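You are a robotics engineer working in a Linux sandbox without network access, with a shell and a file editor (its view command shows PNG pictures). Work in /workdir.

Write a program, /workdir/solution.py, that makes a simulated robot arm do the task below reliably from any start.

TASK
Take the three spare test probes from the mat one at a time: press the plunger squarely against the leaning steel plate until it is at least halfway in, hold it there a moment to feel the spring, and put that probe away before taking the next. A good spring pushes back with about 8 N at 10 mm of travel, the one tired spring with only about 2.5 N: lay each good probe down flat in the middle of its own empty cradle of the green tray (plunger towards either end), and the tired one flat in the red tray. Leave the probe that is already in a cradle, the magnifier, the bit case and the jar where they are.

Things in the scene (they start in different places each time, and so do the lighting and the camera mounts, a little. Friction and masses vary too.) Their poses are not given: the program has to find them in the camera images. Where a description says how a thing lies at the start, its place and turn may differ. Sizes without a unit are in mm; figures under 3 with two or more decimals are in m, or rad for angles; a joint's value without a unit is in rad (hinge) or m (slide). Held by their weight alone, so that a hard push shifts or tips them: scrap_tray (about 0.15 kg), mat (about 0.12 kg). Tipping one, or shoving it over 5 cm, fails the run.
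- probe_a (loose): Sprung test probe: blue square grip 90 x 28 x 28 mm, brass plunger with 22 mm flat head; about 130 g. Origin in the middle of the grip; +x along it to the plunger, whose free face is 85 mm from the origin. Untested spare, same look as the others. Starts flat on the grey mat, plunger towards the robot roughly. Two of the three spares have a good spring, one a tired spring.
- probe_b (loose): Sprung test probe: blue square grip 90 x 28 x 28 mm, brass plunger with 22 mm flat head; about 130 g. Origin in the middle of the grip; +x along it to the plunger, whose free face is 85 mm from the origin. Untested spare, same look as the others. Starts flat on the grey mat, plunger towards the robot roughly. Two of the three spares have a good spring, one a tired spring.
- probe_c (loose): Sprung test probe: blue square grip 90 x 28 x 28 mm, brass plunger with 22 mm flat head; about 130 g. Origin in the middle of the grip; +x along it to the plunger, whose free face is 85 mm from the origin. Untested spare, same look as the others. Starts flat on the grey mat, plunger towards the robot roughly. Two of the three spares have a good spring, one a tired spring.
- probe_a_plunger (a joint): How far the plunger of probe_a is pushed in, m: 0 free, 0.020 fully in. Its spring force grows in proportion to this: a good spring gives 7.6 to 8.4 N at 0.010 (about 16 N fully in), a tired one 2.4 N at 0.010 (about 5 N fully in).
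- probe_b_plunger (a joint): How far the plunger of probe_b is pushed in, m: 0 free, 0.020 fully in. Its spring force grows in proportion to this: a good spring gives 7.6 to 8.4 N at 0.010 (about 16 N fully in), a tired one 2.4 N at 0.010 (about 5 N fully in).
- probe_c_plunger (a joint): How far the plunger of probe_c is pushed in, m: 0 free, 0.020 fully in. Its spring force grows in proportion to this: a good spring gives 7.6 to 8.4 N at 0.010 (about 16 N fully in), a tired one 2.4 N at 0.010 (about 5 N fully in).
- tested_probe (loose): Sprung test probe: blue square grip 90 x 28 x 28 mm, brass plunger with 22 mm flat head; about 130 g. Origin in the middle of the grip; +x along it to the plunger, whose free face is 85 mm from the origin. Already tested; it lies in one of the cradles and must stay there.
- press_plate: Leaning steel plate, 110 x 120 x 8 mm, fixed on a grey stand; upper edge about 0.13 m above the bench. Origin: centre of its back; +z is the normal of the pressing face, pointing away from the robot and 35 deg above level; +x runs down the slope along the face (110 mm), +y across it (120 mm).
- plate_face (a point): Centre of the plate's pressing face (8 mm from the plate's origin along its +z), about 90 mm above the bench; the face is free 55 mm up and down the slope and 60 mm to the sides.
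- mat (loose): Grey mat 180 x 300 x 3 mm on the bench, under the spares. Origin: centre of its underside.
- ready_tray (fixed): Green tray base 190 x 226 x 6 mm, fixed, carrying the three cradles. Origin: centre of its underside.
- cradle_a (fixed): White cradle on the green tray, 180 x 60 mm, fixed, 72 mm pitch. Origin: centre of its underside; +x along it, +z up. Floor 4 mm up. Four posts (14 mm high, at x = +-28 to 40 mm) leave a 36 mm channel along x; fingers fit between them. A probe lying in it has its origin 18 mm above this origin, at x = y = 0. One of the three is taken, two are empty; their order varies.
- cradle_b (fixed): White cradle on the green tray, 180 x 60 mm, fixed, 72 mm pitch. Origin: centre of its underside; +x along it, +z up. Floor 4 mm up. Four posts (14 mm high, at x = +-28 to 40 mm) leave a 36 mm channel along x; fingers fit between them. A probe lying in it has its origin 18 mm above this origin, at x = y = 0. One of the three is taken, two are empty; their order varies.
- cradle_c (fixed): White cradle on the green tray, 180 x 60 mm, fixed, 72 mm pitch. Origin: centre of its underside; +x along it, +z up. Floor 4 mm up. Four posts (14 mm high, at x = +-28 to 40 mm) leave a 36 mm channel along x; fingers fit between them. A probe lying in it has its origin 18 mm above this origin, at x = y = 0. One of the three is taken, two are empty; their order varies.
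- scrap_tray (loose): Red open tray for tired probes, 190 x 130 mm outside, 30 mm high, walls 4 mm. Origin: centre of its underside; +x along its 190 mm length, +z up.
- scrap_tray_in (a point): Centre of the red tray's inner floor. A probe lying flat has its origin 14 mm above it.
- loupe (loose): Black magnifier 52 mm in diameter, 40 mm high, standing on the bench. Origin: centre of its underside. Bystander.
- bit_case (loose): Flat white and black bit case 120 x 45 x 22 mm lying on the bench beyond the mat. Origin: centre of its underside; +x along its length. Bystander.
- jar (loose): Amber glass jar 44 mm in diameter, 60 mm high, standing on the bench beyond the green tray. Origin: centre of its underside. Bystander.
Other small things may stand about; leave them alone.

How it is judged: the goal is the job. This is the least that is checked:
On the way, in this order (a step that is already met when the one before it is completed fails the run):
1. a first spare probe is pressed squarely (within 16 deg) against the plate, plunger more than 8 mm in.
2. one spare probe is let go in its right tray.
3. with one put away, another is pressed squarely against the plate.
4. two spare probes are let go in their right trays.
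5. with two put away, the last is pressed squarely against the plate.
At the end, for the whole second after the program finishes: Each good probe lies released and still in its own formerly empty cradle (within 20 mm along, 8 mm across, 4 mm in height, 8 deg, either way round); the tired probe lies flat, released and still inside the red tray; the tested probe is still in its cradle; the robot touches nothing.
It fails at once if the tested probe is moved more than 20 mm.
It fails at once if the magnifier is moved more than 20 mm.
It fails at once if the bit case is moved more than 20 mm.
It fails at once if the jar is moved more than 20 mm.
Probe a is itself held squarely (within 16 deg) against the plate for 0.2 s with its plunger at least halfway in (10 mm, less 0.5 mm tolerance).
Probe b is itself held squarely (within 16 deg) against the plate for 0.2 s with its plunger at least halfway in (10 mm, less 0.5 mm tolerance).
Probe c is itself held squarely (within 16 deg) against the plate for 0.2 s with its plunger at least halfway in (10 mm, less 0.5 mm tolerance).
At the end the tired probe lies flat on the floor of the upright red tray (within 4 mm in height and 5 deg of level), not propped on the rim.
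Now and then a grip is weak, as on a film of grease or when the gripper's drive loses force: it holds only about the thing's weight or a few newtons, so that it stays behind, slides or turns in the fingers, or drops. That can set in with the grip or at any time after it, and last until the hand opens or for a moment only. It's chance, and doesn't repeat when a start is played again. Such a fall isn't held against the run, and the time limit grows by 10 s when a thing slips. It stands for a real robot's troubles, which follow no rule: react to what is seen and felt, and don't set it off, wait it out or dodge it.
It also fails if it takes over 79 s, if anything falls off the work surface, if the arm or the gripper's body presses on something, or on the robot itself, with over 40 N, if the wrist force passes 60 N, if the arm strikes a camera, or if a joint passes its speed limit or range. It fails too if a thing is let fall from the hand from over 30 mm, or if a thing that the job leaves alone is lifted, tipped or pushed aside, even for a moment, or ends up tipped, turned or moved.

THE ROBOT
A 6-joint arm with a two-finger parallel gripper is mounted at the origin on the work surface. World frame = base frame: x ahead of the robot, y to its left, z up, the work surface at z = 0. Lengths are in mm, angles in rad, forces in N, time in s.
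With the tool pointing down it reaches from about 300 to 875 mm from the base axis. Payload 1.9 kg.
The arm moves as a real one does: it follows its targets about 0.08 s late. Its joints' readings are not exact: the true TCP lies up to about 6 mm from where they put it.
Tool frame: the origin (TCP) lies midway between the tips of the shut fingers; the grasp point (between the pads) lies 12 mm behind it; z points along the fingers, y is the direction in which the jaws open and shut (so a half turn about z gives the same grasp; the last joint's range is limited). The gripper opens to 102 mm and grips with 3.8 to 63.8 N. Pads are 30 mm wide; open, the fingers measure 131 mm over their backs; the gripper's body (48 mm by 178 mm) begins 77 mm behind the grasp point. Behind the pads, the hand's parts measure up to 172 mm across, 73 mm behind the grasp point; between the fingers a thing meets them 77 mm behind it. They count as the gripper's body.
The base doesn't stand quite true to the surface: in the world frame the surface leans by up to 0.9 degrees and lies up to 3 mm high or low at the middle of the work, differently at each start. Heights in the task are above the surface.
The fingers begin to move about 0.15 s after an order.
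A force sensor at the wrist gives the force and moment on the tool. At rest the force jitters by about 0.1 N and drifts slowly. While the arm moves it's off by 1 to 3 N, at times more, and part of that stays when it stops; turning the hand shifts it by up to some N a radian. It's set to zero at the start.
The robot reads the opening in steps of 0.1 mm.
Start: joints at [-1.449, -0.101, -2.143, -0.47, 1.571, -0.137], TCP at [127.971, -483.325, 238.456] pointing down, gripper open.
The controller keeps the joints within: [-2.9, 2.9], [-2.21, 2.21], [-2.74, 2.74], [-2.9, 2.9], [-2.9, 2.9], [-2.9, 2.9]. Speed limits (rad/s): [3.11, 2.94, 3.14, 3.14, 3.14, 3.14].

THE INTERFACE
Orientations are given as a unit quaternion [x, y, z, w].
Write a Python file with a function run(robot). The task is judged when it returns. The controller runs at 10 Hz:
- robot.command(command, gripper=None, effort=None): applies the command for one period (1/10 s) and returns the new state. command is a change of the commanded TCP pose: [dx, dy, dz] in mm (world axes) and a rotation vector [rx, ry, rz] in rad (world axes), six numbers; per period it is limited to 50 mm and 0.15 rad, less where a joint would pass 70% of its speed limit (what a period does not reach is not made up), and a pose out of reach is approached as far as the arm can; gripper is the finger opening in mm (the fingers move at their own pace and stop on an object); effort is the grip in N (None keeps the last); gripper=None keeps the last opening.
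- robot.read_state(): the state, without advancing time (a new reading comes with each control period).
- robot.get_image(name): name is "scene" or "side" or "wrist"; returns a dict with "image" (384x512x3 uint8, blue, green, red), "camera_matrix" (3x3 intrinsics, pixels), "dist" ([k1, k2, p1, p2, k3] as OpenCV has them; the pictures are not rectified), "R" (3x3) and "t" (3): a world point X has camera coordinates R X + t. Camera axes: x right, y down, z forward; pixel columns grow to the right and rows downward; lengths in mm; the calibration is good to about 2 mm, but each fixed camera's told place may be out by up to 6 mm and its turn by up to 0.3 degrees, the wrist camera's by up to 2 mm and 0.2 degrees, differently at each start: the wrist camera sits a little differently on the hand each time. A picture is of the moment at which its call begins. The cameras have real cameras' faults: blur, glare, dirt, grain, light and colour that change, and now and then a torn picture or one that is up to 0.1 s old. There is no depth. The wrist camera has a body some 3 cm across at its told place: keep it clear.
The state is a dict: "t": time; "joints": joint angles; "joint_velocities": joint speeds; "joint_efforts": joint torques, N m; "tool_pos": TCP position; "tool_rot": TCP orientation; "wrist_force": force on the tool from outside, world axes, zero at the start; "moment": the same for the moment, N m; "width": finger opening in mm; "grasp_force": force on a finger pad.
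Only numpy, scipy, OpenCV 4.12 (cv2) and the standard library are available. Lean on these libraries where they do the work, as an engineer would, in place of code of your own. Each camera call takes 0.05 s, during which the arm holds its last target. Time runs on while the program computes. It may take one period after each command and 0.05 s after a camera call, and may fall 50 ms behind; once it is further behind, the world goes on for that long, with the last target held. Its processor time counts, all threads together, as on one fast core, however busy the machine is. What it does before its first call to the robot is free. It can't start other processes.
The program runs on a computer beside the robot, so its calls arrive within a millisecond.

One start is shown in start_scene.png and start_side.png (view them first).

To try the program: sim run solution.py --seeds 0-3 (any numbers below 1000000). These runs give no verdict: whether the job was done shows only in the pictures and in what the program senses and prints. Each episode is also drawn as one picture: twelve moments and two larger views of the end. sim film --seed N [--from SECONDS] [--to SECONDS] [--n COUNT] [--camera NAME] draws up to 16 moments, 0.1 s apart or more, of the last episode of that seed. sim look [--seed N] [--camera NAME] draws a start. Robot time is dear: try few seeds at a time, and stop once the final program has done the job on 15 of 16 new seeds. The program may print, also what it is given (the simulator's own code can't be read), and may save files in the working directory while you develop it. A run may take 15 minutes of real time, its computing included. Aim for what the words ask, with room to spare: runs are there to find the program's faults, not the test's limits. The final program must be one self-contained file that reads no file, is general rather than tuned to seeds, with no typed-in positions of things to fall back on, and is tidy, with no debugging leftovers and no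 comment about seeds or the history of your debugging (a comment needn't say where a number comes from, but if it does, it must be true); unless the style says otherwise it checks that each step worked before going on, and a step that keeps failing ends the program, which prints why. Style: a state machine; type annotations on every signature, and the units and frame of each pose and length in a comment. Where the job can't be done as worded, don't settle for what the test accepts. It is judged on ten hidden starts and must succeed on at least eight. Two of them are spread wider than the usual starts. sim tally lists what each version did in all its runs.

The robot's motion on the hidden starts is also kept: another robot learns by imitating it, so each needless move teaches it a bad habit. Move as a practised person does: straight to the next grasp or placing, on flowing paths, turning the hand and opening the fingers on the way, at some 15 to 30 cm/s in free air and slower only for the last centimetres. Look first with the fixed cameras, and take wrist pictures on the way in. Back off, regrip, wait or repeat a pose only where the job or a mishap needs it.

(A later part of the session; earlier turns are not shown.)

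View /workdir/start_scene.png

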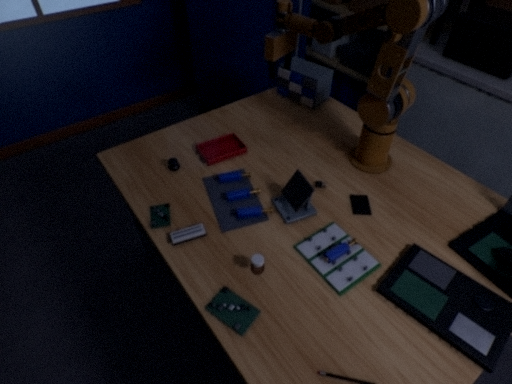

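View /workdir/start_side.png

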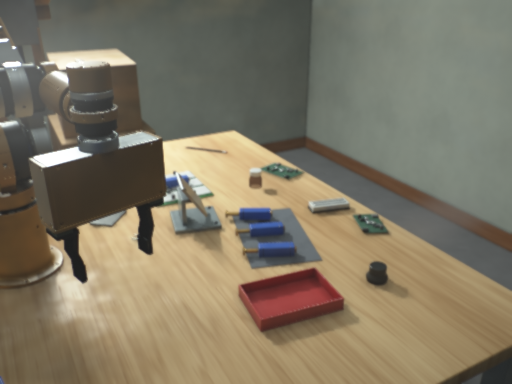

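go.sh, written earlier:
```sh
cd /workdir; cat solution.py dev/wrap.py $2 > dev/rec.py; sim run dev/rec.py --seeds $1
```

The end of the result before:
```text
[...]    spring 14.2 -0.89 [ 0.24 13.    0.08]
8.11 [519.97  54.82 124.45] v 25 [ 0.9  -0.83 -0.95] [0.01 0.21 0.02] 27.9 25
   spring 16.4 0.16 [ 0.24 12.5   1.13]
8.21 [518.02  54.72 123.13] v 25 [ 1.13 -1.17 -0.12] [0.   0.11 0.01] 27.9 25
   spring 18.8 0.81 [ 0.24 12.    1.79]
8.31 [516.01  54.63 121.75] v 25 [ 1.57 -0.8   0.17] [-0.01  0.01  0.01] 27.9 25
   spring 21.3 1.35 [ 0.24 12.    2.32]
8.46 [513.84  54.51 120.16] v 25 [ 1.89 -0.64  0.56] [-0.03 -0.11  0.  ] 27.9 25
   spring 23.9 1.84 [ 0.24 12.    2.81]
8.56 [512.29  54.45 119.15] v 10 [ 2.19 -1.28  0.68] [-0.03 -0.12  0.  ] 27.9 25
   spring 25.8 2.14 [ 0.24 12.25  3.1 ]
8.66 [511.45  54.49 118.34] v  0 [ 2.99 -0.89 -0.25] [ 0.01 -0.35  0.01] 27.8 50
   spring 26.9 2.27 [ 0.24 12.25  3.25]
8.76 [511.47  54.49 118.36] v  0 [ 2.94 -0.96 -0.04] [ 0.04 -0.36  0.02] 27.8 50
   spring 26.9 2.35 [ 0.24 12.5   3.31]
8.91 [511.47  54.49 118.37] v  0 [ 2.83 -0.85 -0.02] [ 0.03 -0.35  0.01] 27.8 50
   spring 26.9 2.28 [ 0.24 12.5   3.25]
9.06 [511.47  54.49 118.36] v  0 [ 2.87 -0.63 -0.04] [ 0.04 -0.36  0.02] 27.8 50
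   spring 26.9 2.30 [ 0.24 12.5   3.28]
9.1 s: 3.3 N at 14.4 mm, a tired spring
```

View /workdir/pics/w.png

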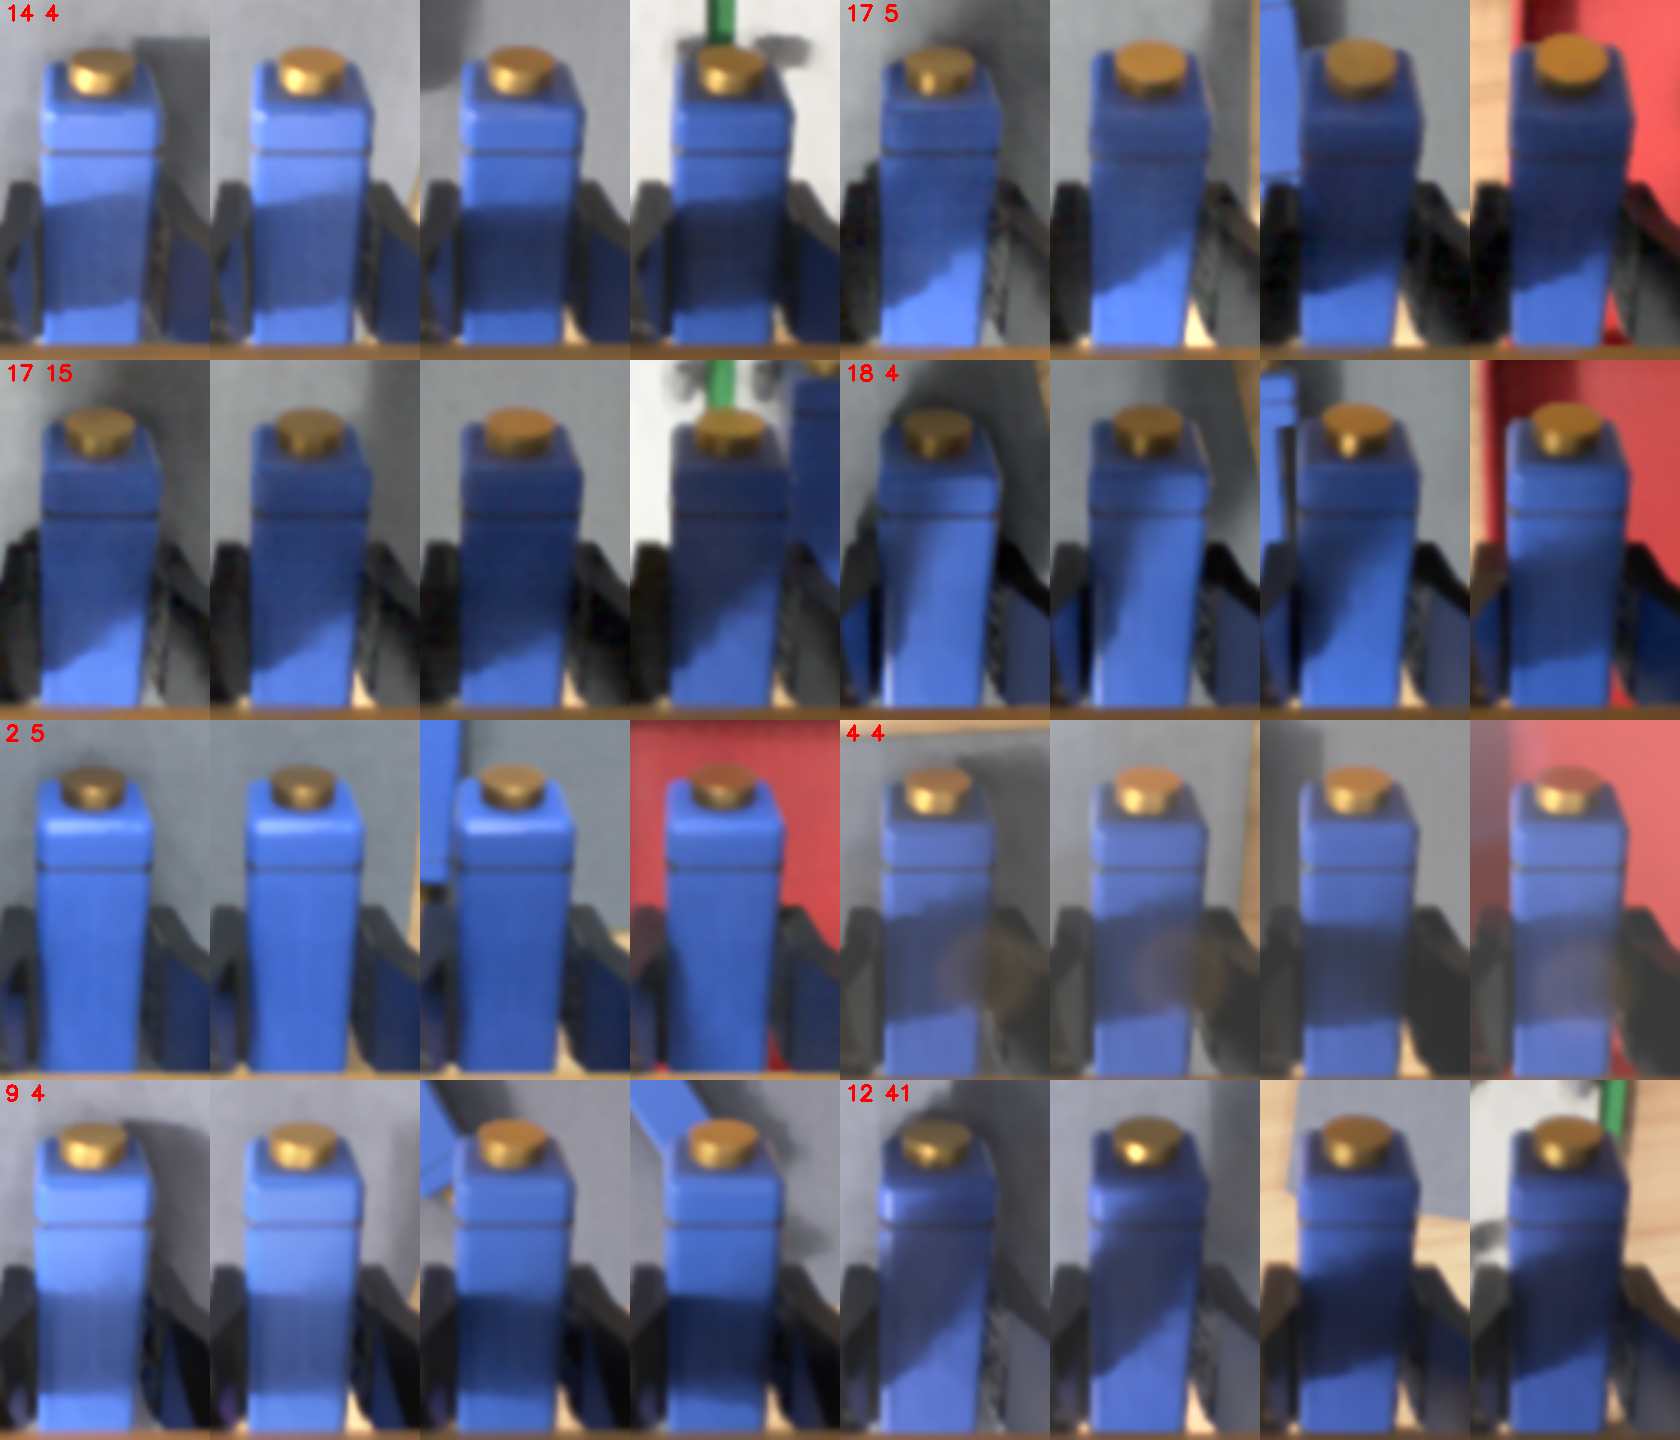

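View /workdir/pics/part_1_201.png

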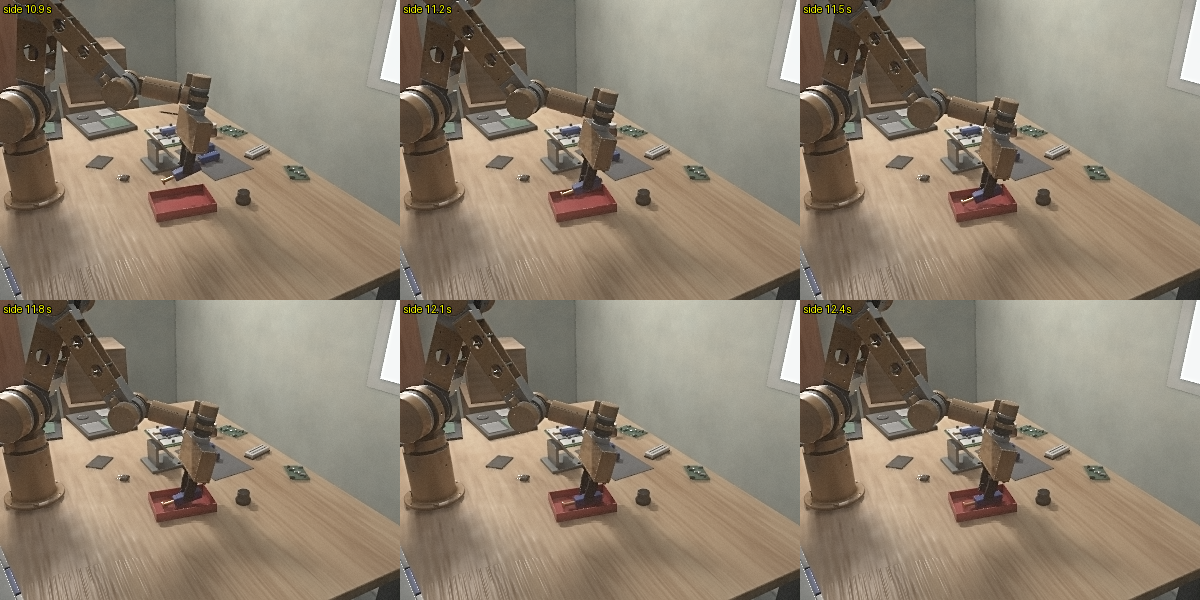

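```bash
cd /workdir; export OMP_NUM_THREADS=1
for k in 14 15 16 17 18 19 20 21; do python3 dev/replay.py $k | grep -B1 "spring$" | grep -oE "\[.*\]" | awk '{gsub(/[][]/,"");printf "%s ",$2}'; echo; done
PYTHONPATH=dev python3 - <<'E'
from ed import Ed
e=Ed()
e.rep('''        self.pixel = view.project(to_world(probe''','''        self.probe = probe      # hand frame, as the wrist camera sees it
        self.pixel = view.project(to_world(probe''')
e.between("    def check_grip(","    def look(",'''    def check_grip(self, hand: View) -> None:
        """Follow the held probe: allow for a small shift while carrying, else call it slipped."""
        expected = self.grip if self.mark is None else self.mark.probe
        seen, share = fit_edges(hand, Thing(PROBE, expected, spread(4, 4, 0.003, 0.2)))
        change = seen.pose - expected
        if self.mark is None and share > 0.45 and np.linalg.norm(change[:2]) < 12:
            self.mark = TailMark(hand, seen.pose)
            self.grip[1] = seen.pose[1]     # cancels the camera's sideways error when placing
            self.doubts = 0
            return
        nodded = share > AGREEMENT and abs(change[4]) > np.radians(7 if self.pressing else 5)
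        steady = self.mark is not None and self.mark.unmoved(hand) and not nodded
        self.doubts = 0 if steady else self.doubts + 1
        if self.doubts < 2:
            return
        self.drift = self.drift + change
        small = np.linalg.norm(self.drift[:3]) < 14 and abs(self.drift[4]) < np.radians(17)
        if small and share > 0.7 and not self.pressing:
            print(f"{self.arm.state['t']:.1f} s: allowing for a turn of {np.degrees(change[4]):.0f} deg",
                  f"and a slide of {np.linalg.norm(change[:3]):.0f} mm in the fingers")
            self.grip = self.grip + change * [1, 0, 1, 0, 1]
            self.mark, self.doubts = TailMark(hand, seen.pose), 0
        else:
            self.slipped = True

''')
e.rep("""        self.slipped = False
        self.leave""","""        self.drift = np.zeros(5)                # its change of pose since the grasp, hand frame
        self.slipped = False                    # its pose in the fingers is no longer trusted
        self.pressing = False
        self.leave""")
e.rep("""self.spare.propped
        self.look()""","""self.spare.propped
        self.drift = np.zeros(5)
        self.look()""")
e.between("    def press(","        self.spare.good = rate",'''    def facing_plate(self, gap: float) -> Pose:
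        """Hand pose with the plunger square to the middle of the plate and gap mm short of it."""
        face = compose(self.plate.pose, make_pose(FACE_HEIGHT * UP, 0.0, PLATE_TILT))
        return hand_for(moved(face, axes(face)[:, 0] * (TIP + gap)), self.grip)

    def feel_spring(self, normal: Array) -> tuple[float, float, float]:
        """Push in against the plate's normal (world) and hold.

        Returns the spring's rate (N/mm), the plunger's depth (mm) and the force (N).
        """
        arm, touch_pose, travel, push = self.arm, self.facing_plate(0.0), [], []
        advance, held = PRESS_STEP, 0
        while held < 5:
            arm.step(moved(arm.target, -advance * normal))
            travel.append(float((touch_pose - arm.pose)[:3] @ normal))
            push.append(float(arm.force @ normal))
            rate, touch, force = fit_spring(travel, push)
            depth = min(travel[-1] - touch, force / rate + 1.5)     # the force must bear it out
            missing = PRESS_DEPTH - depth - 0.8 * advance           # the arm lags behind its target
            deep_enough = missing < (2.5 if held else 0.8) or force > 17
            advance = 0.0 if deep_enough else min(0.9 * missing, PRESS_STEP)
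            held = 0 if advance else held + 1
            if held == 4 or (force > 1.5 and len(travel) % 4 == 0):
                self.look()
            if (trouble := self.dropped()) is not None:
                raise trouble
            if self.slipped:
                raise Mishap("the probe slid in the fingers", State.SET_DOWN)
            if travel[-1] > 2 * STANDOFF + PRESS_DEPTH - 8 * (force < 1):
                raise Mishap("the plunger found too little resistance", State.SET_DOWN)
        self.plate.pose = moved(self.plate.pose, -0.6 * touch * normal)
        return rate, depth, force

    def press(self) -> State:
        arm = self.arm
        normal = axes(make_pose((0, 0, 0), self.plate.pose[3], PLATE_TILT))[:, 0]
        arrived = self.travel(lambda: self.facing_plate(STANDOFF), 30 * normal, PRESS_STEP / PERIOD,
                              [self.plate], straight=8)
        self.leave = 70 * normal
        if not arrived:
            raise Mishap("the probe met something short of the plate", State.SET_DOWN)
        self.pressing = True
        try:
            rate, depth, force = self.feel_spring(normal)
        finally:
            self.pressing = False
        if depth < 12 or abs(force / (rate * depth) - 1) > 0.3:
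            raise Mishap(f"{force:.1f} N at {depth:.1f} mm fits neither spring", State.SET_DOWN)

''')
e.rep("travel[-1] > 2 * STANDOFF + PRESS_DEPTH - 8 * (force < 1)","travel[-1] > PRESS_DEPTH + 22")
e.rep("STANDOFF = 16.0 ","PRESS_STEP = 2.5                    # mm a period\nSTANDOFF = 16.0 ")
e.rep("""        self.grip, self.doubts, self.arm.opening = None, 0, GRASP_OPENING
""","""        self.grip, self.doubts, self.arm.opening = None, 0, GRASP_OPENING
        self.arm.effort = GRIP_FORCE
""")
e.save()
E
cp solution.py dev/v5.py; bash dev/go.sh 201,2,208,209 2>&1 || true
```

```text
-0.75 -1.5 -3.25 
8.75 -1.25 0. 
6. 2.5 -2.5 
12.5 1.25 1. 
2.5 0.25 2.25 
-14. 0. 0.5 
2.25 -2.25 5.25 
4.75 3.5 -0.25 
seed 201: ran (35.94 s, 0.19 s of it while the program computed)
  peaks (forces smoothed over 0.04 s; joint_speed as a share of its limit): {'wrist_N': 13.36, 'joint_speed': 0.47}
  printed:
    8.8 s: 3.8 N at 15.1 mm, a tired spring
    19.8 s: 10.8 N at 14.0 mm, a good spring
    30.3 s: 11.9 N at 14.7 mm, a good spring
    34.6 s: all three probes are tested and put away
    log 23
seed 2: ran (35.64 s, 0.14 s of it while the program computed)
  peaks (forces smoothed over 0.04 s; joint_speed as a share of its limit): {'wrist_N': 15.74, 'joint_speed': 0.44}
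  printed:
    8.7 s: 3.6 N at 15.0 mm, a tired spring
    19.3 s: 11.2 N at 14.2 mm, a good spring
    29.8 s: 11.6 N at 14.5 mm, a good spring
    34.3 s: all three probes are tested and put away
    log 22
seed 208: ran (35.95 s, 0.2 s of it while the program computed)
  peaks (forces smoothed over 0.04 s; joint_speed as a share of its limit): {'wrist_N': 22.26, 'joint_speed': 0.44}
  printed:
    8.8 s: 11.1 N at 14.0 mm, a good spring
    19.2 s: 11.9 N at 14.3 mm, a good spring
    29.4 s: 3.4 N at 14.6 mm, a tired spring
    34.6 s: all three probes are tested and put away
    log 24
seed 209: ran (35.87 s, 0.17 s of it while the program computed)
  peaks (forces smoothed over 0.04 s; joint_speed as a share of its limit): {'wrist_N': 21.75, 'joint_speed': 0.43}
  printed:
    8.9 s: 3.7 N at 14.7 mm, a tired spring
    19.9 s: 11.9 N at 14.7 mm, a good spring
    30.2 s: 10.9 N at 13.9 mm, a good spring
    34.6 s: all three probes are tested and put away
    log 25
seed 2 drawn, picture: /workdir/pics/film_70_2.png
seed 201 drawn, picture: /workdir/pics/film_70_201.png
seed 208 drawn, picture: /workdir/pics/film_70_208.png
seed 209 drawn, picture: /workdir/pics/film_70_209.png
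4 run
```

```bash
cd /workdir; export OMP_NUM_THREADS=1; cat > dev/ep.py <<'E'
import sys,pickle,importlib,io,contextlib; sys.path[:0]=['.','dev']
import numpy as np
np.set_printoptions(precision=1,suppress=True,linewidth=190)
class Stop(Exception): pass
for ver,ks in (('v1',range(1,7)),('v4',range(14,22)),('v5',range(22,26))):
  S=importlib.import_module(ver);fe=S.fit_edges;fs=S.fit_spring
  for k in ks:
    log=pickle.load(open(f'data/r{k}.pkl','rb'))
    class R:
        i=0;t=0
        def nx(s,k):
            e=log[s.i];s.i+=1;assert e[0]==k;return e
        def read_state(s): return s.nx('s')[1]
        def get_image(s,n): return s.nx('i')[2]
        def command(s,c,gripper=None,effort=None): x=s.nx('c')[1];s.t=x['t'];return x
    r=R();j=S.Job(r);j.survey();p0=j.plate.pose.copy();h0=[s.thing.pose.copy() for s in j.spares];n=S.axes(S.make_pose((0,0,0),p0[3],S.PLATE_TILT))[:,0]
    W=[];T=[]
    def f2(v,t):
        f,sh=fe(v,t)
        if t.shape is S.PLATE and sh: W.append('%.1f(%.2f,%d)'%((f.pose-p0)[:3]@n,sh,len(S.edge_samples(v,S.PLATE,f.pose)[0])))
        return f,sh
    def f3(a,b): o=fs(a,b);T[:]=[o[1],j.plate.pose.copy()];return o
    S.fit_edges=f2;S.fit_spring=f3
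    with contextlib.redirect_stdout(io.StringIO()): j.choose();j.pick();d=np.mean([s.thing.pose-h for s,h in zip(j.spares,h0)],0);j.press()
    S.fit_edges=fe;S.fit_spring=fs
    used=(T[1]-p0)[:3]@n
    print(k,'true %5.1f used %5.1f  probes say %5.1f'%(used-T[0],used,d[:3]@n),d[:3],'dyaw %.2f'%(T[1][3]-p0[3]),*W)
E
python3 dev/ep.py
```

```text
1 true -11.1 used  -5.1  probes say  -0.8 [ 1.   2.  -2.8] dyaw 0.01 -4.5(0.77,39) -4.0(0.55,54) -5.1(0.83,29)
2 true  -0.2 used   2.5  probes say  -4.2 [-3.3  2.9 -3.6] dyaw -0.02 3.8(0.81,21) 3.2(0.62,29) 2.5(0.68,28)
3 true   2.2 used   3.7  probes say   0.8 [ 4.5  2.8 -4.2] dyaw 0.01 2.2(0.69,49) 2.7(0.65,54) 3.3(0.80,43) 3.7(0.87,23)
4 true  -1.8 used   0.0  probes say   2.2 [1.3 3.4 3. ] dyaw 0.00
5 true   1.8 used   3.0  probes say  -2.1 [ 3.5  4.1 -9.2] dyaw 0.00 3.0(0.84,19)
6 true   0.5 used   0.0  probes say  -1.7 [-0.8  0.3 -1.9] dyaw 0.00 1.1(0.52,22)
14 true  -6.2 used  -7.0  probes say  -3.6 [-4.  -2.7 -1.2] dyaw -0.01 -2.3(0.53,46) -4.8(0.78,55) -7.0(0.62,50)
15 true  -8.8 used   0.0  probes say  -8.0 [-4.6 -1.  -7.2] dyaw 0.00
16 true  -6.0 used   0.0  probes say  -2.2 [ 2.2  1.  -6.7] dyaw 0.00
17 true -11.6 used   0.9  probes say  -6.0 [-0.5  2.5 -9.9] dyaw 0.01 -1.8(0.46,37) -3.2(0.58,43) 0.9(0.68,25)
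18 true  -2.5 used   0.0  probes say  -2.8 [-0.4  1.7 -3.9] dyaw 0.00
19 true  14.0 used   0.0  probes say   8.2 [12.6  3.4 -4. ] dyaw 0.00 -1.7(0.45,29) 0.0(0.52,23)
20 true   3.2 used   5.4  probes say   1.8 [ 6.6  4.9 -5.2] dyaw -0.01 6.6(0.82,44) 6.2(0.67,55) 5.9(0.93,28) 5.4(0.92,24)
21 true  -4.8 used   0.0  probes say  -4.1 [-0.8  1.2 -5.8] dyaw 0.00
22 true  -4.2 used   0.0  probes say  -4.4 [-4.3 -8.9 -4.2] dyaw 0.00
23 true  -8.5 used  -2.0  probes say  -6.2 [ -0.6   2.7 -10.2] dyaw 0.01 -2.4(0.53,37) -2.0(0.64,56) -2.6(0.52,25)
24 true  -5.1 used  -1.8  probes say  -5.7 [-2.9 -2.3 -5.7] dyaw -0.01 -1.9(0.70,53) -2.4(0.73,59) -2.2(0.56,32) -1.8(0.62,23)
25 true  -1.6 used   1.9  probes say  -2.2 [ 1.   5.1 -3.4] dyaw 0.00 3.6(0.65,48) 3.6(0.70,53) 2.2(0.61,41) 1.9(0.65,34) 1.9(0.65,20)
```

```bash
cd /workdir; export OMP_NUM_THREADS=1
PYTHONPATH=dev python3 - <<'E'
from ed import Ed
e=Ed()
e.rep("""covariance of the pose (mm, rad)

    def solids""","""covariance of the pose (mm, rad)
    seen_from: Array | None = None      # mm, world: the wrist camera at the last sighting

    def solids""")
e.rep("""        self.last_eye: dict[int, Array] = {}    # mm, world: where each thing was last seen from
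""","""        self.registered = False                 # whether the fixed cameras' error is taken out
""")
e.between("            drift = np.linalg.norm(world.eye","                self.sighted |=","""            way = 0.0 if thing.seen_from is None else np.linalg.norm(world.eye - thing.seen_from)
            fresh = Thing(thing.shape, thing.pose, thing.spread + way / 100 * spread(1.5, 1.5, 0.005, 0.0))
            if track(world, fresh):
                thing.pose, thing.spread, thing.seen_from = fresh.pose, fresh.spread, world.eye
""")
e.rep("""ARCH * UP, 25,
                              [probe, self.plate, *self.waiting()])""","ARCH * UP, 25, [probe, *self.waiting()])")
e.rep("""PRESS_STEP / PERIOD,
                              [self.plate], straight=8)""","""PRESS_STEP / PERIOD,
                              [], straight=8)""")
e.rep("""        if not self.spare.mishaps:
            self.spare.home = probe.pose
""","""        if not self.registered:
            self.register()
""")
e.rep("""    def check_grip(""",'''    def register(self) -> None:
        """Move what only the fixed cameras have seen by the error they made on the spares."""
        seen = [spare for spare in self.spares if spare.thing.seen_from is not None]
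        error = np.mean([spare.thing.pose[:3] - spare.home[:3] for spare in seen], axis=0)
        for thing in (self.plate, self.ready, self.scrap):
            thing.pose = moved(thing.pose, error)
        for spare in self.spares:
            spare.home = spare.thing.pose if spare in seen else moved(spare.home, error)
        self.registered = True

    def check_grip(''')
e.rep("STANDOFF = 16.0 ","STANDOFF = 17.0 ")
e.save()
E
sed -n '/^# -* motion/,$p' solution.py; awk 'length>110' solution.py
```

```text
# ---------------------------------------------------------------------------------- motion

PERIOD = 0.1            # s, one command
CRUISE = 290.0          # mm/s
ACCELERATION = 650.0    # mm/s^2
TURN_LENGTH = 250.0     # mm of path that a radian of turning counts as
YAW_RANGE = 2.7         # rad, hand yaw either way from the arm's own heading
STRAIGHT = 32.0         # mm, straight run into and out of a grasp or a tray
ARCH = 88.0             # mm, lift that takes the fingertips over everything but the plate


def hand_pose(tcp: Array, tool: Array) -> Pose:
    """Hand pose from the TCP (mm, world) and the tool's rotation matrix."""
    return make_pose(tcp - TCP_BELOW_GRASP * tool[:, 2],
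                     np.arctan2(tool[1, 0], tool[0, 0]), np.arcsin(tool[2, 0]))


def hand_for(probe: Pose, grip: Pose) -> Pose:
    """Hand pose that brings a probe, held at grip (hand frame), to the given pose."""
    hand = make_pose(probe[:3], *(probe[3:] - grip[3:]))
    return moved(hand, -axes(hand) @ grip[:3])


def within_yaw_range(pose: Pose) -> Pose:
    """The pose with its yaw unwound and limited to what the last joint can do."""
    heading = np.arctan2(pose[1], pose[0]) - 0.12
    return make_pose(pose[:3], heading + np.clip(wrap(pose[3] - heading), -YAW_RANGE, YAW_RANGE), pose[4])


def line(start: Pose, end: Pose) -> Array:
    return np.linspace(start, end, 12)


def arch(start: Pose, leave: Array, goal: Pose, enter: Array, rise: float, straight: float) -> Array:
    """Path that leaves start along one vector (mm), swings over and reaches goal down another.

    The last `straight` mm run along `enter`; rise (mm) lifts the top of the swing.
    """
    out, back = moved(start, leave + rise * UP), moved(goal, enter + rise * UP)
    first = moved(start, leave * min(0.5, STRAIGHT / (np.linalg.norm(leave) + 1e-6)))
    last = moved(goal, enter * straight / np.linalg.norm(enter))
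    swing = BSpline([0, 0, 0, 0.5, 1, 1, 1], np.array([first, out, back, last]), 2)
    return np.vstack([line(start, first), swing(np.linspace(0, 1, 60)), line(last, goal)])


def timed(path: Array, end_speed: float) -> Iterator[tuple[Pose, float]]:
    """The path's poses one period apart, each with the length (mm) still to go."""
    metric = np.array([1, 1, 1, TURN_LENGTH, TURN_LENGTH])
    run = np.append(0, np.cumsum(np.linalg.norm(np.diff(path, axis=0) * metric, axis=1)))
    along = np.linspace(0, max(run[-1], 0.1), max(int(run[-1] / 2), 3) + 1)
    points = np.column_stack([np.interp(along, run, column) for column in path.T])
    bend = np.linalg.norm(np.gradient(np.gradient(points[:, :3], along, axis=0), along, axis=0), axis=1)
    limit = np.minimum(CRUISE ** 2, np.maximum(1.5 * ACCELERATION / (bend + 1e-9), 80.0 ** 2))
    braking = 0.4 * (along[-1] - along) + np.maximum(along[-1] - along - 25, 0)   # gentle at the last
    limit = np.minimum(limit, end_speed ** 2 + ACCELERATION * braking)
    limit[0] = 15.0 ** 2
    speed = np.sqrt((limit + 2 * ACCELERATION * np.abs(along[:, None] - along)).min(1))
    clock = np.append(0, np.cumsum(2 * np.diff(along) / (speed[1:] + speed[:-1])))
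    for moment in np.linspace(0, clock[-1], int(np.ceil(clock[-1] / PERIOD)) + 1)[1:]:
        pose = np.array([np.interp(moment, clock, column) for column in points.T])
        yield pose, float(along[-1] - np.interp(moment, clock, along))


def clearance(poses: Array, parts: Sequence[Box], obstacles: Sequence[Box]) -> float:
    """Least gap (mm) between the parts (hand frame), carried through the poses, and the obstacles."""
    lattice = np.array(list(itertools.product((-1, 0, 1), (-1, -0.5, 0, 0.5, 1), (-1, 0, 1))))
    points = to_world(poses, np.vstack([to_world(part.pose, lattice * part.half) for part in parts]))
    return min((float(obstacle.distance(points).min()) for obstacle in obstacles), default=np.inf)


class Arm:
    """The robot, commanded in hand poses."""

    def __init__(self, robot: Any) -> None:
        self.robot = robot
        self.state = robot.read_state()
        self.target = self.pose
        self.opening = self.width                   # mm, as ordered
        self.effort = GRIP_FORCE                    # N, as ordered
        self.forces = deque([self.force], maxlen=6)     # N, world, the latest readings
        wrist = make_view([robot.get_image("wrist")], 0.0)
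        self.mount_rot = wrist.rot @ axes(self.pose)    # hand frame to wrist camera
        self.mount_shift = wrist.rot @ self.pose[:3] + wrist.shift

    @property
    def pose(self) -> Pose:
        return hand_pose(np.array(self.state["tool_pos"]),
                         Rotation.from_quat(self.state["tool_rot"]).as_matrix())

    @property
    def force(self) -> Array:
        return np.array(self.state["wrist_force"])

    @property
    def width(self) -> float:
        return float(self.state["width"])

    @property
    def jolt(self) -> Array:
        """Recent change of the wrist force (N, world), which is free of the sensor's slow errors."""
        return self.force - np.median(list(self.forces)[:3], axis=0)

    def step(self, pose: Pose) -> None:
        """Command a hand pose for one period."""
        new, old = axes(pose), axes(self.target)
        shift = pose[:3] - self.target[:3] - TCP_BELOW_GRASP * (new - old)[:, 2]
        turn = Rotation.from_matrix(new @ old.T).as_rotvec()
        self.state = self.robot.command([*shift, *turn], gripper=self.opening, effort=self.effort)
        self.target = pose
        self.forces.append(self.force)

    def yield_to_contact(self) -> None:
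        """Stop pushing: make the present position the target."""
        self.step(make_pose(self.pose[:3], *self.target[3:]))

    def brake(self, last_step: Array) -> None:
        """Come to rest from a motion of last_step per period."""
        for share in (0.55, 0.2):
            self.step(self.target + share * last_step)

    def set_fingers(self, opening: float) -> None:
        """Order an opening (mm) and stand until the fingers have reached it or gripped."""
        self.opening = opening
        for tick in range(12):
            before = self.width
            self.step(self.target)
            gripped = opening < before and tick >= 2 and abs(self.width - before) < 0.3
            if gripped or abs(self.width - opening) < 3:
                return

    def wrist_views(self, shot: dict[str, Any], carried: Sequence[Box]) -> tuple[View, View]:
        """A wrist picture as seen in the world frame and in the hand frame."""
        world = make_view([shot], 1.5)
        hand = View(world.image, world.matrix, self.mount_rot, self.mount_shift, 0.0, world.clear)
        parts = hand_boxes(self.width)
        world.clear = hand.screened([*parts, *carried]).clear
        return world, hand.screened(parts[:1])

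    def fixed_views(self) -> list[View]:
        parts = [part.placed(self.pose) for part in hand_boxes(self.width)]
        shots = [[self.robot.get_image(name) for _ in range(count)]
                 for name, count in (("scene", 3), ("side", 1))]
        return [make_view(burst, 5.0).screened(parts) for burst in shots]


# ---------------------------------------------------------------------------------- the spring

GOOD_RATE, TIRED_RATE = 0.8, 0.24   # N/mm
PRESS_DEPTH = 15.0                  # mm of plunger travel to aim for
PRESS_STEP = 2.5                    # mm a period
STANDOFF = 17.0                     # mm between plunger and plate where the slow push begins


def fit_spring(travel: Sequence[float], push: Sequence[float]) -> tuple[float, float, float]:
    """Explain forces (N) over travel (mm past the expected touch) by one of the two springs.

    Returns its rate (N/mm), the travel at which the plunger touched, and the present force.
    """
    touch = np.arange(-STANDOFF, 30, 0.25)
    squeeze = np.maximum(np.array(travel) - touch[:, None], 0)
    fits = []
    for rate in (GOOD_RATE, TIRED_RATE):
        offset = np.array(push) - rate * squeeze
        cost = offset.var(1) * len(push) / 0.3 ** 2 + (touch / 5.0) ** 2
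        best = cost.argmin()
        fits.append((cost[best], rate, touch[best], push[-1] - offset[best].mean()))
    return min(fits)[1:]


# ---------------------------------------------------------------------------------- the job

GRIP_FORCE = 50.0               # N
EASED_GRIP = 5.0                # N, lets a probe swivel flat in the fingers
GRASP_OPENING = 50.0            # mm
RELEASE_OPENING = 44.0          # mm
GRASP_ABOVE_AXIS = 5.5          # mm, keeps the fingertips off the mat
HOVER = 125.0                   # mm, height of the grasp point for a close look
MAX_MISHAPS = 8                 # per probe


class State(Enum):
    SURVEY = auto()     # find everything with the fixed cameras
    CHOOSE = auto()     # take on the nearest spare
    PICK = auto()       # go to it and grip it
    PRESS = auto()      # carry it to the plate and feel the spring
    PUT_AWAY = auto()   # lay it in its tray
    SET_DOWN = auto()   # it shifted before the test: lay it on the mat for a new grip
    SEARCH = auto()     # it is not where it should be: look for it
    WITHDRAW = auto()
    DONE = auto()


class Mishap(Exception):
    """A step went wrong; the job goes on in the given state."""

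    def __init__(self, reason: str, resume: State) -> None:
        super().__init__(reason)
        self.resume = resume


class Failure(Exception):
    """The job cannot go on."""


@dataclass(eq=False)
class Spare:
    thing: Thing
    home: Pose                  # where it lay on the mat
    good: bool | None = None    # None until tested
    cradle: int | None = None
    propped: bool = False       # it fell and does not lie flat
    put_away: bool = False
    mishaps: int = 0


class Job:
    def __init__(self, robot: Any) -> None:
        self.arm = Arm(robot)
        self.plate: Thing
        self.ready: Thing
        self.scrap: Thing
        self.spare: Spare                       # the one being worked on
        self.spares: list[Spare] = []
        self.taken = 0                          # index of the tested probe's cradle
        self.grip: Pose | None = None           # the held probe, hand frame
        self.mark: TailMark | None = None       # its tail as the wrist camera first saw it
        self.doubts = 0                         # pictures in a row that did not show it there
        self.drift = np.zeros(5)                # its change of pose since the grasp, hand frame
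        self.slipped = False                    # its pose in the fingers is no longer trusted
        self.pressing = False
        self.leave = np.zeros(3)                # mm, world: the way out of the present pose
        self.registered = False                 # whether the fixed cameras' error is taken out
        self.sighted = False                    # whether this move's goal was seen from close by

    def run(self) -> None:
        steps = {State.SURVEY: self.survey, State.CHOOSE: self.choose, State.PICK: self.pick,
                 State.PRESS: self.press, State.PUT_AWAY: self.put_away,
                 State.SET_DOWN: self.set_down, State.SEARCH: self.search,
                 State.WITHDRAW: self.withdraw}
        state = State.SURVEY
        while state is not State.DONE:
            try:
                state = steps[state]()
            except Mishap as mishap:
                print(f"{self.arm.state['t']:.1f} s, {state.name}: {mishap}")
                self.spare.mishaps += 1
                if self.spare.mishaps > MAX_MISHAPS:
                    raise Failure(f"{state.name} keeps failing: {mishap}") from mishap
                state = mishap.resume

    # ------------------------------------------------------------------ where things are

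    def cradle_pose(self, index: int) -> Pose:
        """Pose of a probe lying in a cradle."""
        return compose(self.ready.pose, make_pose((0, CRADLE_Y[index], CRADLE_FLOOR + HALF_GRIP)))

    def destination(self) -> Pose:
        """Where the present spare belongs; in the red tray it is centred plunger and all."""
        if self.spare.good:
            return self.cradle_pose(self.spare.cradle)
        return compose(self.scrap.pose, make_pose((18, 0, SCRAP_FLOOR + HALF_GRIP)))

    def at_destination(self, probe: Pose) -> bool:
        """Whether a probe at this pose lies as the present spare should."""
        if self.spare.good is None:
            return False
        goal = self.destination()
        x, y, z = np.abs(to_local(goal, probe[:3]))
        flat = z < 10 and abs(probe[4]) < 0.1
        if self.spare.good:
            return flat and x < 12 and y < 6 and abs(wrap(probe[3] - goal[3], np.pi)) < 0.11
        ends = to_local(self.scrap.pose, to_world(probe, np.array([[-TIP, 0, 0], [48, 0, 0]])))
        return flat and bool((np.abs(ends[:, :2]) < (92, 55)).all())

    def grasp_tilt(self) -> float:
        """Hand tilt (rad) for gripping: leaning back here keeps the wrist from the base at the plate."""
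        return float(np.radians(np.interp(np.linalg.norm(self.plate.pose[:2]), (350, 390), (-25, -15))))

    def other_probes(self) -> list[Pose]:
        return [self.cradle_pose(self.taken)] + [s.thing.pose for s in self.spares if s is not self.spare]

    def waiting(self) -> list[Thing]:
        return [s.thing for s in self.spares if not s.put_away and s is not self.spare]

    def obstacles(self) -> list[Box]:
        """Everything known that the fingers could meet when they reach for the present spare."""
        walls = [box((0, side * 63, 15), (190, 4, 30)) for side in (-1, 1)]
        walls += [box((side * 93, 0, 15), (4, 130, 30)) for side in (-1, 1)]
        posts = [box((x, y + side * 22, 17), (12, 8, 14))
                 for x, y, side in itertools.product((-34, 34), CRADLE_Y, (-1, 1))]
        return (self.plate.solids() + [wall.placed(self.scrap.pose) for wall in walls]
                + [post.placed(self.ready.pose) for post in posts]
                + [solid.placed(pose) for pose in self.other_probes() for solid in PROBE_SOLIDS])

    def carried(self) -> list[Box]:
        return [] if self.grip is None else [solid.placed(self.grip) for solid in PROBE_SOLIDS]

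    # ------------------------------------------------------------------ watching

    def study(self, shot: dict[str, Any], things: Sequence[Thing]) -> None:
        """Use a wrist picture to check the grip and refine things, the first being the goal."""
        world, hand = self.arm.wrist_views(shot, self.carried())
        if self.grip is not None and not self.slipped:
            self.check_grip(hand)
        for thing in things:
            # The arm's reading errors change along the way, so older sightings count for less.
            way = 0.0 if thing.seen_from is None else np.linalg.norm(world.eye - thing.seen_from)
            fresh = Thing(thing.shape, thing.pose, thing.spread + way / 100 * spread(1.5, 1.5, 0.005, 0.0))
            if track(world, fresh):
                thing.pose, thing.spread, thing.seen_from = fresh.pose, fresh.spread, world.eye
< truncated lines 311-400 >
...ose_looks and to_go < close_looks[0]:
                due = bool(close_looks.pop(0))
            if due and to_go > 25 and (things or self.grip is not None):
                shot, since_shot = arm.robot.get_image("wrist"), 0
        return True

    def rise(self, height: float) -> None:
        """Go straight up until the grasp point is at height mm."""
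        self.leave = np.zeros(3)
        start = self.arm.target
        if start[2] < height - 5:
            self.follow(line(start, moved(start, (height - start[2]) * UP)), 30)

    def travel(self, goal: Callable[[], Pose], enter: Array, end_speed: float,
               things: Sequence[Thing], straight: float = STRAIGHT) -> bool:
        """Swing over to goal(), clear of the plate, arriving against the vector enter (mm, world)."""
        start, end = self.arm.target, goal()
        leave = self.leave if self.leave.any() else max(ARCH + 20 - start[2], 0.0) * UP
        parts = [*hand_boxes(max(self.arm.width, self.arm.opening)), WRIST_CAMERA, *self.carried()]
        plate = self.plate.solids()[:1]
        margin = min(22.0, clearance(np.array([start, end]), parts, plate) - 3)
        options = []
        for rise in (0.0, 25.0, 50.0, 80.0, 120.0):
            path = arch(start, leave, end, enter, rise, straight)
            options.append((clearance(path[12:-12:3], parts, plate), path))
            if options[-1][0] >= margin:
                break
        self.leave = np.zeros(3)
        return self.follow(max(options, key=lambda option: option[0])[1], end_speed, goal, things)

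    def lower(self, floor: float, speed: float, limit: float) -> bool:
        """Go down (mm/s) until the bench pushes back with limit N; False if floor (mm) comes first."""
        arm = self.arm
        free = np.median([force[2] for force in list(arm.forces)[-3:]])
        while arm.target[2] > floor:
            arm.step(moved(arm.target, -speed * PERIOD * UP))
            if (trouble := self.dropped()) is not None:
                raise trouble
            if arm.force[2] - free > limit:
                return True
        return False

    def lay(self, spot: Callable[[], Pose], things: Sequence[Thing], leeway: float) -> None:
        """Lay the held probe at spot(), whose height is known to leeway mm, and open the fingers."""
        arm = self.arm

        def above(height: float) -> Callable[[], Pose]:
            return lambda: moved(hand_for(spot(), self.grip), height * UP)

        if self.slipped:
            # It may hang askew: feel for its lowest point, then let it swivel flat.
            if np.linalg.norm((above(0)() - arm.target)[:2]) > 6:
                if not self.travel(above(70), 45 * UP, 45, things, straight=10):
                    self.rise(arm.target[2] + 40)
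                    raise Mishap("the probe caught on something", self.after_slip())
            if self.lower(above(leeway + 6)()[2], 45, 2.5) or self.lower(above(-leeway)()[2], 20, 2.5):
                arm.effort = EASED_GRIP
                arm.yield_to_contact()
                self.lower(above(-2)()[2], 25, 9)
        else:
            if self.travel(above(leeway), (ARCH - leeway) * UP, 20, things):
                self.lower(above(-leeway - 3)()[2], 13, 2.0)
            if arm.pose[2] > above(leeway + 4)()[2]:
                self.rise(arm.target[2] + 20)
                self.slipped = True
                raise Mishap("the probe met something on its way down", self.after_slip())
        self.spare.thing, self.spare.propped = Thing(PROBE, spot(), spread(4, 3, 0.04)), False
        arm.opening, arm.effort = RELEASE_OPENING, GRIP_FORCE
        self.grip, self.doubts = None, 0
        arm.yield_to_contact()
        arm.set_fingers(RELEASE_OPENING)
        self.leave = ARCH * UP

    def after_slip(self) -> State:
        return State.SET_DOWN if self.spare.good is None else State.PUT_AWAY

    # ------------------------------------------------------------------ states

    def survey(self) -> State:
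        for _ in range(3):
            views = self.arm.fixed_views()
            ready, scrap = find_ready_tray(views), find_scrap_tray(views)
            if ready is None or scrap is None:
                missing = "the green tray" if ready is None else "the red tray"
                continue
            self.ready, self.scrap, self.taken = ready, scrap, taken_cradle(views, ready.pose)
            patches = blue_patches(views, 3, [self.cradle_pose(index) for index in range(3)])
            probes = [probe for pose in patches if (probe := settle(views, PROBE, pose))]
            plate = find_plate(views, [ready, scrap, *probes])
            if plate is None or len(probes) < 3:
                missing = "the plate" if plate is None else "three spare probes"
                continue
            self.plate = plate
            self.spares = [Spare(probe, probe.pose) for probe in probes]
            return State.CHOOSE
        raise Failure(f"the fixed cameras do not show {missing}")

    def choose(self) -> State:
        waiting = [spare for spare in self.spares if not spare.put_away]
        if not waiting:
            return State.WITHDRAW
        self.spare = min(waiting, key=lambda s: np.linalg.norm(s.thing.pose[:2] - self.arm.target[:2]))
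        return State.PICK

    def pick(self) -> State:
        arm, probe = self.arm, self.spare.thing

        def grasp(shift: float, tilt: float) -> Pose:
            point = to_world(probe.pose, np.array([[shift, 0, GRASP_ABOVE_AXIS]]))[0]
            return within_yaw_range(make_pose(point, probe.pose[3], tilt))

        # The usual grasp, unless a neighbour is in the way of the hand.
        obstacles = [solid for solid in self.obstacles() if solid.distance(probe.pose[:3]) < 150]
        options = []
        for shift, tilt, opening in itertools.product((0, 14, -14, 26, -26), (self.grasp_tilt(), 0.0),
                                                      (GRASP_OPENING, 42.0, 36.0)):
            descent = np.array([moved(grasp(shift, tilt), z * UP) for z in (0, 15, 40)])
            gap = clearance(descent, [*hand_boxes(opening), WRIST_CAMERA], obstacles)
            options.append((gap - 0.08 * abs(shift) - 0.5 * (tilt == 0), shift, tilt, opening))
            if gap > 3:
                break
        _, shift, tilt, arm.opening = max(options)
        arrived = self.travel(lambda: grasp(shift, tilt), ARCH * UP, 25, [probe, *self.waiting()])
        if not arrived:
            if arm.pose[2] > grasp(shift, tilt)[2] + 8:
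                raise Mishap("the fingers met something above the probe", State.SEARCH)
            arm.step(moved(arm.target, 2 * UP))
        arm.set_fingers(0.0)
        if 25 < arm.width < 42 and arm.state["grasp_force"] < GRIP_FORCE / 3:
            print(f"{arm.state['t']:.1f} s: the grip is weak, gripping again")
            arm.set_fingers(RELEASE_OPENING)
            arm.set_fingers(0.0)
        if not 25 < (width := arm.width) < 42:
            arm.set_fingers(GRASP_OPENING)
            raise Mishap(f"the fingers closed to {width:.0f} mm", State.SEARCH)
        if not self.registered:
            self.register()
        x, _, z = to_local(arm.pose, probe.pose[:3])
        self.grip = make_pose((x, 0, z), 0.0, probe.pose[4] - arm.pose[4])
        self.mark, self.doubts, self.slipped = None, 0, self.spare.propped
        self.drift = np.zeros(5)
        self.look()
        self.draw_from_under_plate()
        self.leave = ARCH * UP
        if self.slipped:
            raise Mishap("the probe does not sit squarely in the fingers", self.after_slip())
        return State.PRESS if self.spare.good is None else State.PUT_AWAY

    def draw_from_under_plate(self) -> None:
        """Draw a fallen probe out sideways if the plate overhangs it."""
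        start, out = self.arm.target, axes(self.plate.pose)[:, 0]
        for pull in (0.0, 15.0, 30.0, 50.0, 75.0):
            lift = np.array([moved(start, pull * out + z * UP) for z in range(0, 60, 6)])
            if clearance(lift, self.carried(), self.plate.solids()[:1]) > 4:
                break
        if pull:
            self.follow(line(start, moved(start, pull * out + 3 * UP)), 30)

    def facing_plate(self, gap: float) -> Pose:
        """Hand pose with the plunger square to the middle of the plate and gap mm short of it."""
        face = compose(self.plate.pose, make_pose(FACE_HEIGHT * UP, 0.0, PLATE_TILT))
        return hand_for(moved(face, axes(face)[:, 0] * (TIP + gap)), self.grip)

    def feel_spring(self, normal: Array) -> tuple[float, float, float]:
        """Push in against the plate's normal (world) and hold.

        Returns the spring's rate (N/mm), the plunger's depth (mm) and the force (N).
        """
        arm, touch_pose, travel, push = self.arm, self.facing_plate(0.0), [], []
        advance, held = PRESS_STEP, 0
        while held < 5:
            arm.step(moved(arm.target, -advance * normal))
            travel.append(float((touch_pose - arm.pose)[:3] @ normal))
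            push.append(float(arm.force @ normal))
            rate, touch, force = fit_spring(travel, push)
            depth = min(travel[-1] - touch, force / rate + 1.5)     # the force must bear it out
            missing = PRESS_DEPTH - depth - 0.8 * advance           # the arm lags behind its target
            deep_enough = missing < (2.5 if held else 0.8) or force > 17
            advance = 0.0 if deep_enough else min(0.9 * missing, PRESS_STEP)
            held = 0 if advance else held + 1
            if held == 4 or (force > 1.5 and len(travel) % 4 == 0):
                self.look()
            if (trouble := self.dropped()) is not None:
                raise trouble
            if self.slipped:
                raise Mishap("the probe slid in the fingers", State.SET_DOWN)
            if travel[-1] > PRESS_DEPTH + 22:
                raise Mishap("the plunger found too little resistance", State.SET_DOWN)
        self.plate.pose = moved(self.plate.pose, -0.6 * touch * normal)
        return rate, depth, force

    def press(self) -> State:
        arm = self.arm
        normal = axes(make_pose((0, 0, 0), self.plate.pose[3], PLATE_TILT))[:, 0]
        arrived = self.travel(lambda: self.facing_plate(STANDOFF), 30 * normal, PRESS_STEP / PERIOD,
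                              [], straight=8)
        self.leave = 70 * normal
        if not arrived:
            raise Mishap("the probe met something short of the plate", State.SET_DOWN)
        self.pressing = True
        try:
            rate, depth, force = self.feel_spring(normal)
        finally:
            self.pressing = False
        if depth < 12 or abs(force / (rate * depth) - 1) > 0.3:
            raise Mishap(f"{force:.1f} N at {depth:.1f} mm fits neither spring", State.SET_DOWN)

        self.spare.good = rate == GOOD_RATE
        print(f"{arm.state['t']:.1f} s: {force:.1f} N at {depth:.1f} mm,",
              "a good spring" if self.spare.good else "a tired spring")
        if self.spare.good:
            free = set(range(3)) - {self.taken} - {spare.cradle for spare in self.spares}
            if not free:
                raise Failure("a third good spring, and no cradle left for it")
            self.spare.cradle = max(free, key=lambda i: np.linalg.norm(self.cradle_pose(i)[:2] - arm.target[:2]))
        return State.PUT_AWAY

    def put_away(self) -> State:
        tray, leeway = (self.ready, 6.0) if self.spare.good else (self.scrap, 10.0)
        self.lay(self.destination, [tray], leeway)
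        if self.slipped:
            return State.SEARCH
        world, _ = self.arm.wrist_views(self.arm.robot.get_image("wrist"), [])
        if not (track(world, self.spare.thing) and self.at_destination(self.spare.thing.pose)):
            raise Mishap("the probe is not seen where it was laid", State.SEARCH)
        self.spare.put_away = True
        return State.CHOOSE

    def set_down(self) -> State:
        self.lay(lambda: self.spare.home, [], 6.0)
        return State.SEARCH

    def search(self) -> State:
        arm, spare = self.arm, self.spare
        arm.opening = GRASP_OPENING
        self.rise(HOVER)
        if arm.width < RELEASE_OPENING - 5:
            arm.set_fingers(GRASP_OPENING)
        last = spare.thing.pose
        view, probe = self.look_for_spare()
        if probe is None:
            patches = blue_patches([view, *arm.fixed_views()], 1, self.other_probes())
            if not patches:
                raise Mishap("no camera shows the probe", State.SEARCH)
            # Look from a little nearer the robot, and from a new side after each failure.
            yaw = last[3] + 0.3 * (-1) ** spare.mishaps * (spare.mishaps > 1)
            over = within_yaw_range(make_pose((*patches[0][:2], HOVER + 35), yaw, self.grasp_tilt()))
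            self.travel(lambda: moved(over, -25 * axes(over)[:, 0]), UP, 30, [], straight=0)
            view, probe = self.look_for_spare()
        if probe is None:
            raise Mishap("the wrist camera does not show the probe", State.SEARCH)

        # It most likely points as it did before, unless the brass shaft says otherwise.
        if abs(wrap(probe.pose[3] - last[3])) > np.pi / 2:
            probe.pose = end_for_end(probe.pose)
        if shaft_shows(view, probe.pose, 1) > max(shaft_shows(view, probe.pose, -1), 0) + 0.02:
            probe.pose = end_for_end(probe.pose)
        spare.propped = abs(probe.pose[4]) > 0.1 or probe.pose[2] > spare.home[2] + 15
        if not spare.propped:
            probe.pose[4] = 0.0
        spare.thing = Thing(PROBE, probe.pose, spread(4, 3, 0.04, 0.08 if spare.propped else 1e-4))
        spare.put_away = self.at_destination(probe.pose)
        return State.CHOOSE if spare.put_away else State.PICK

    def look_for_spare(self) -> tuple[View, Thing | None]:
        """A wrist picture, and the present spare if it shows there from end to end."""
        view, _ = self.arm.wrist_views(self.arm.robot.get_image("wrist"), [])
        for other in self.waiting():
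            track(view, other)
        known = self.other_probes()
        best, best_merit = None, 0.0
        for patch in blue_patches([view], 2, known):
            probe, merit = fit_fallen(view, patch, known)
            if probe is not None and merit > best_merit:
                best, best_merit = probe, merit
            if best_merit > 0.7:
                break
        ends = np.array([[-70.0, 0, 0], [70, 0, 0]])
        return view, best if best is not None and view.shows(to_world(best.pose, ends)).all() else None

    def withdraw(self) -> State:
        self.rise(HOVER - 15)
        print(f"{self.arm.state['t']:.1f} s: all three probes are tested and put away")
        return State.DONE


def run(robot: Any) -> None:
    try:
        Job(robot).run()
    except Failure as failure:
        print(f"Stopped: {failure}")
            self.spare.cradle = max(free, key=lambda i: np.linalg.norm(self.cradle_pose(i)[:2] - arm.target[:2]))
```

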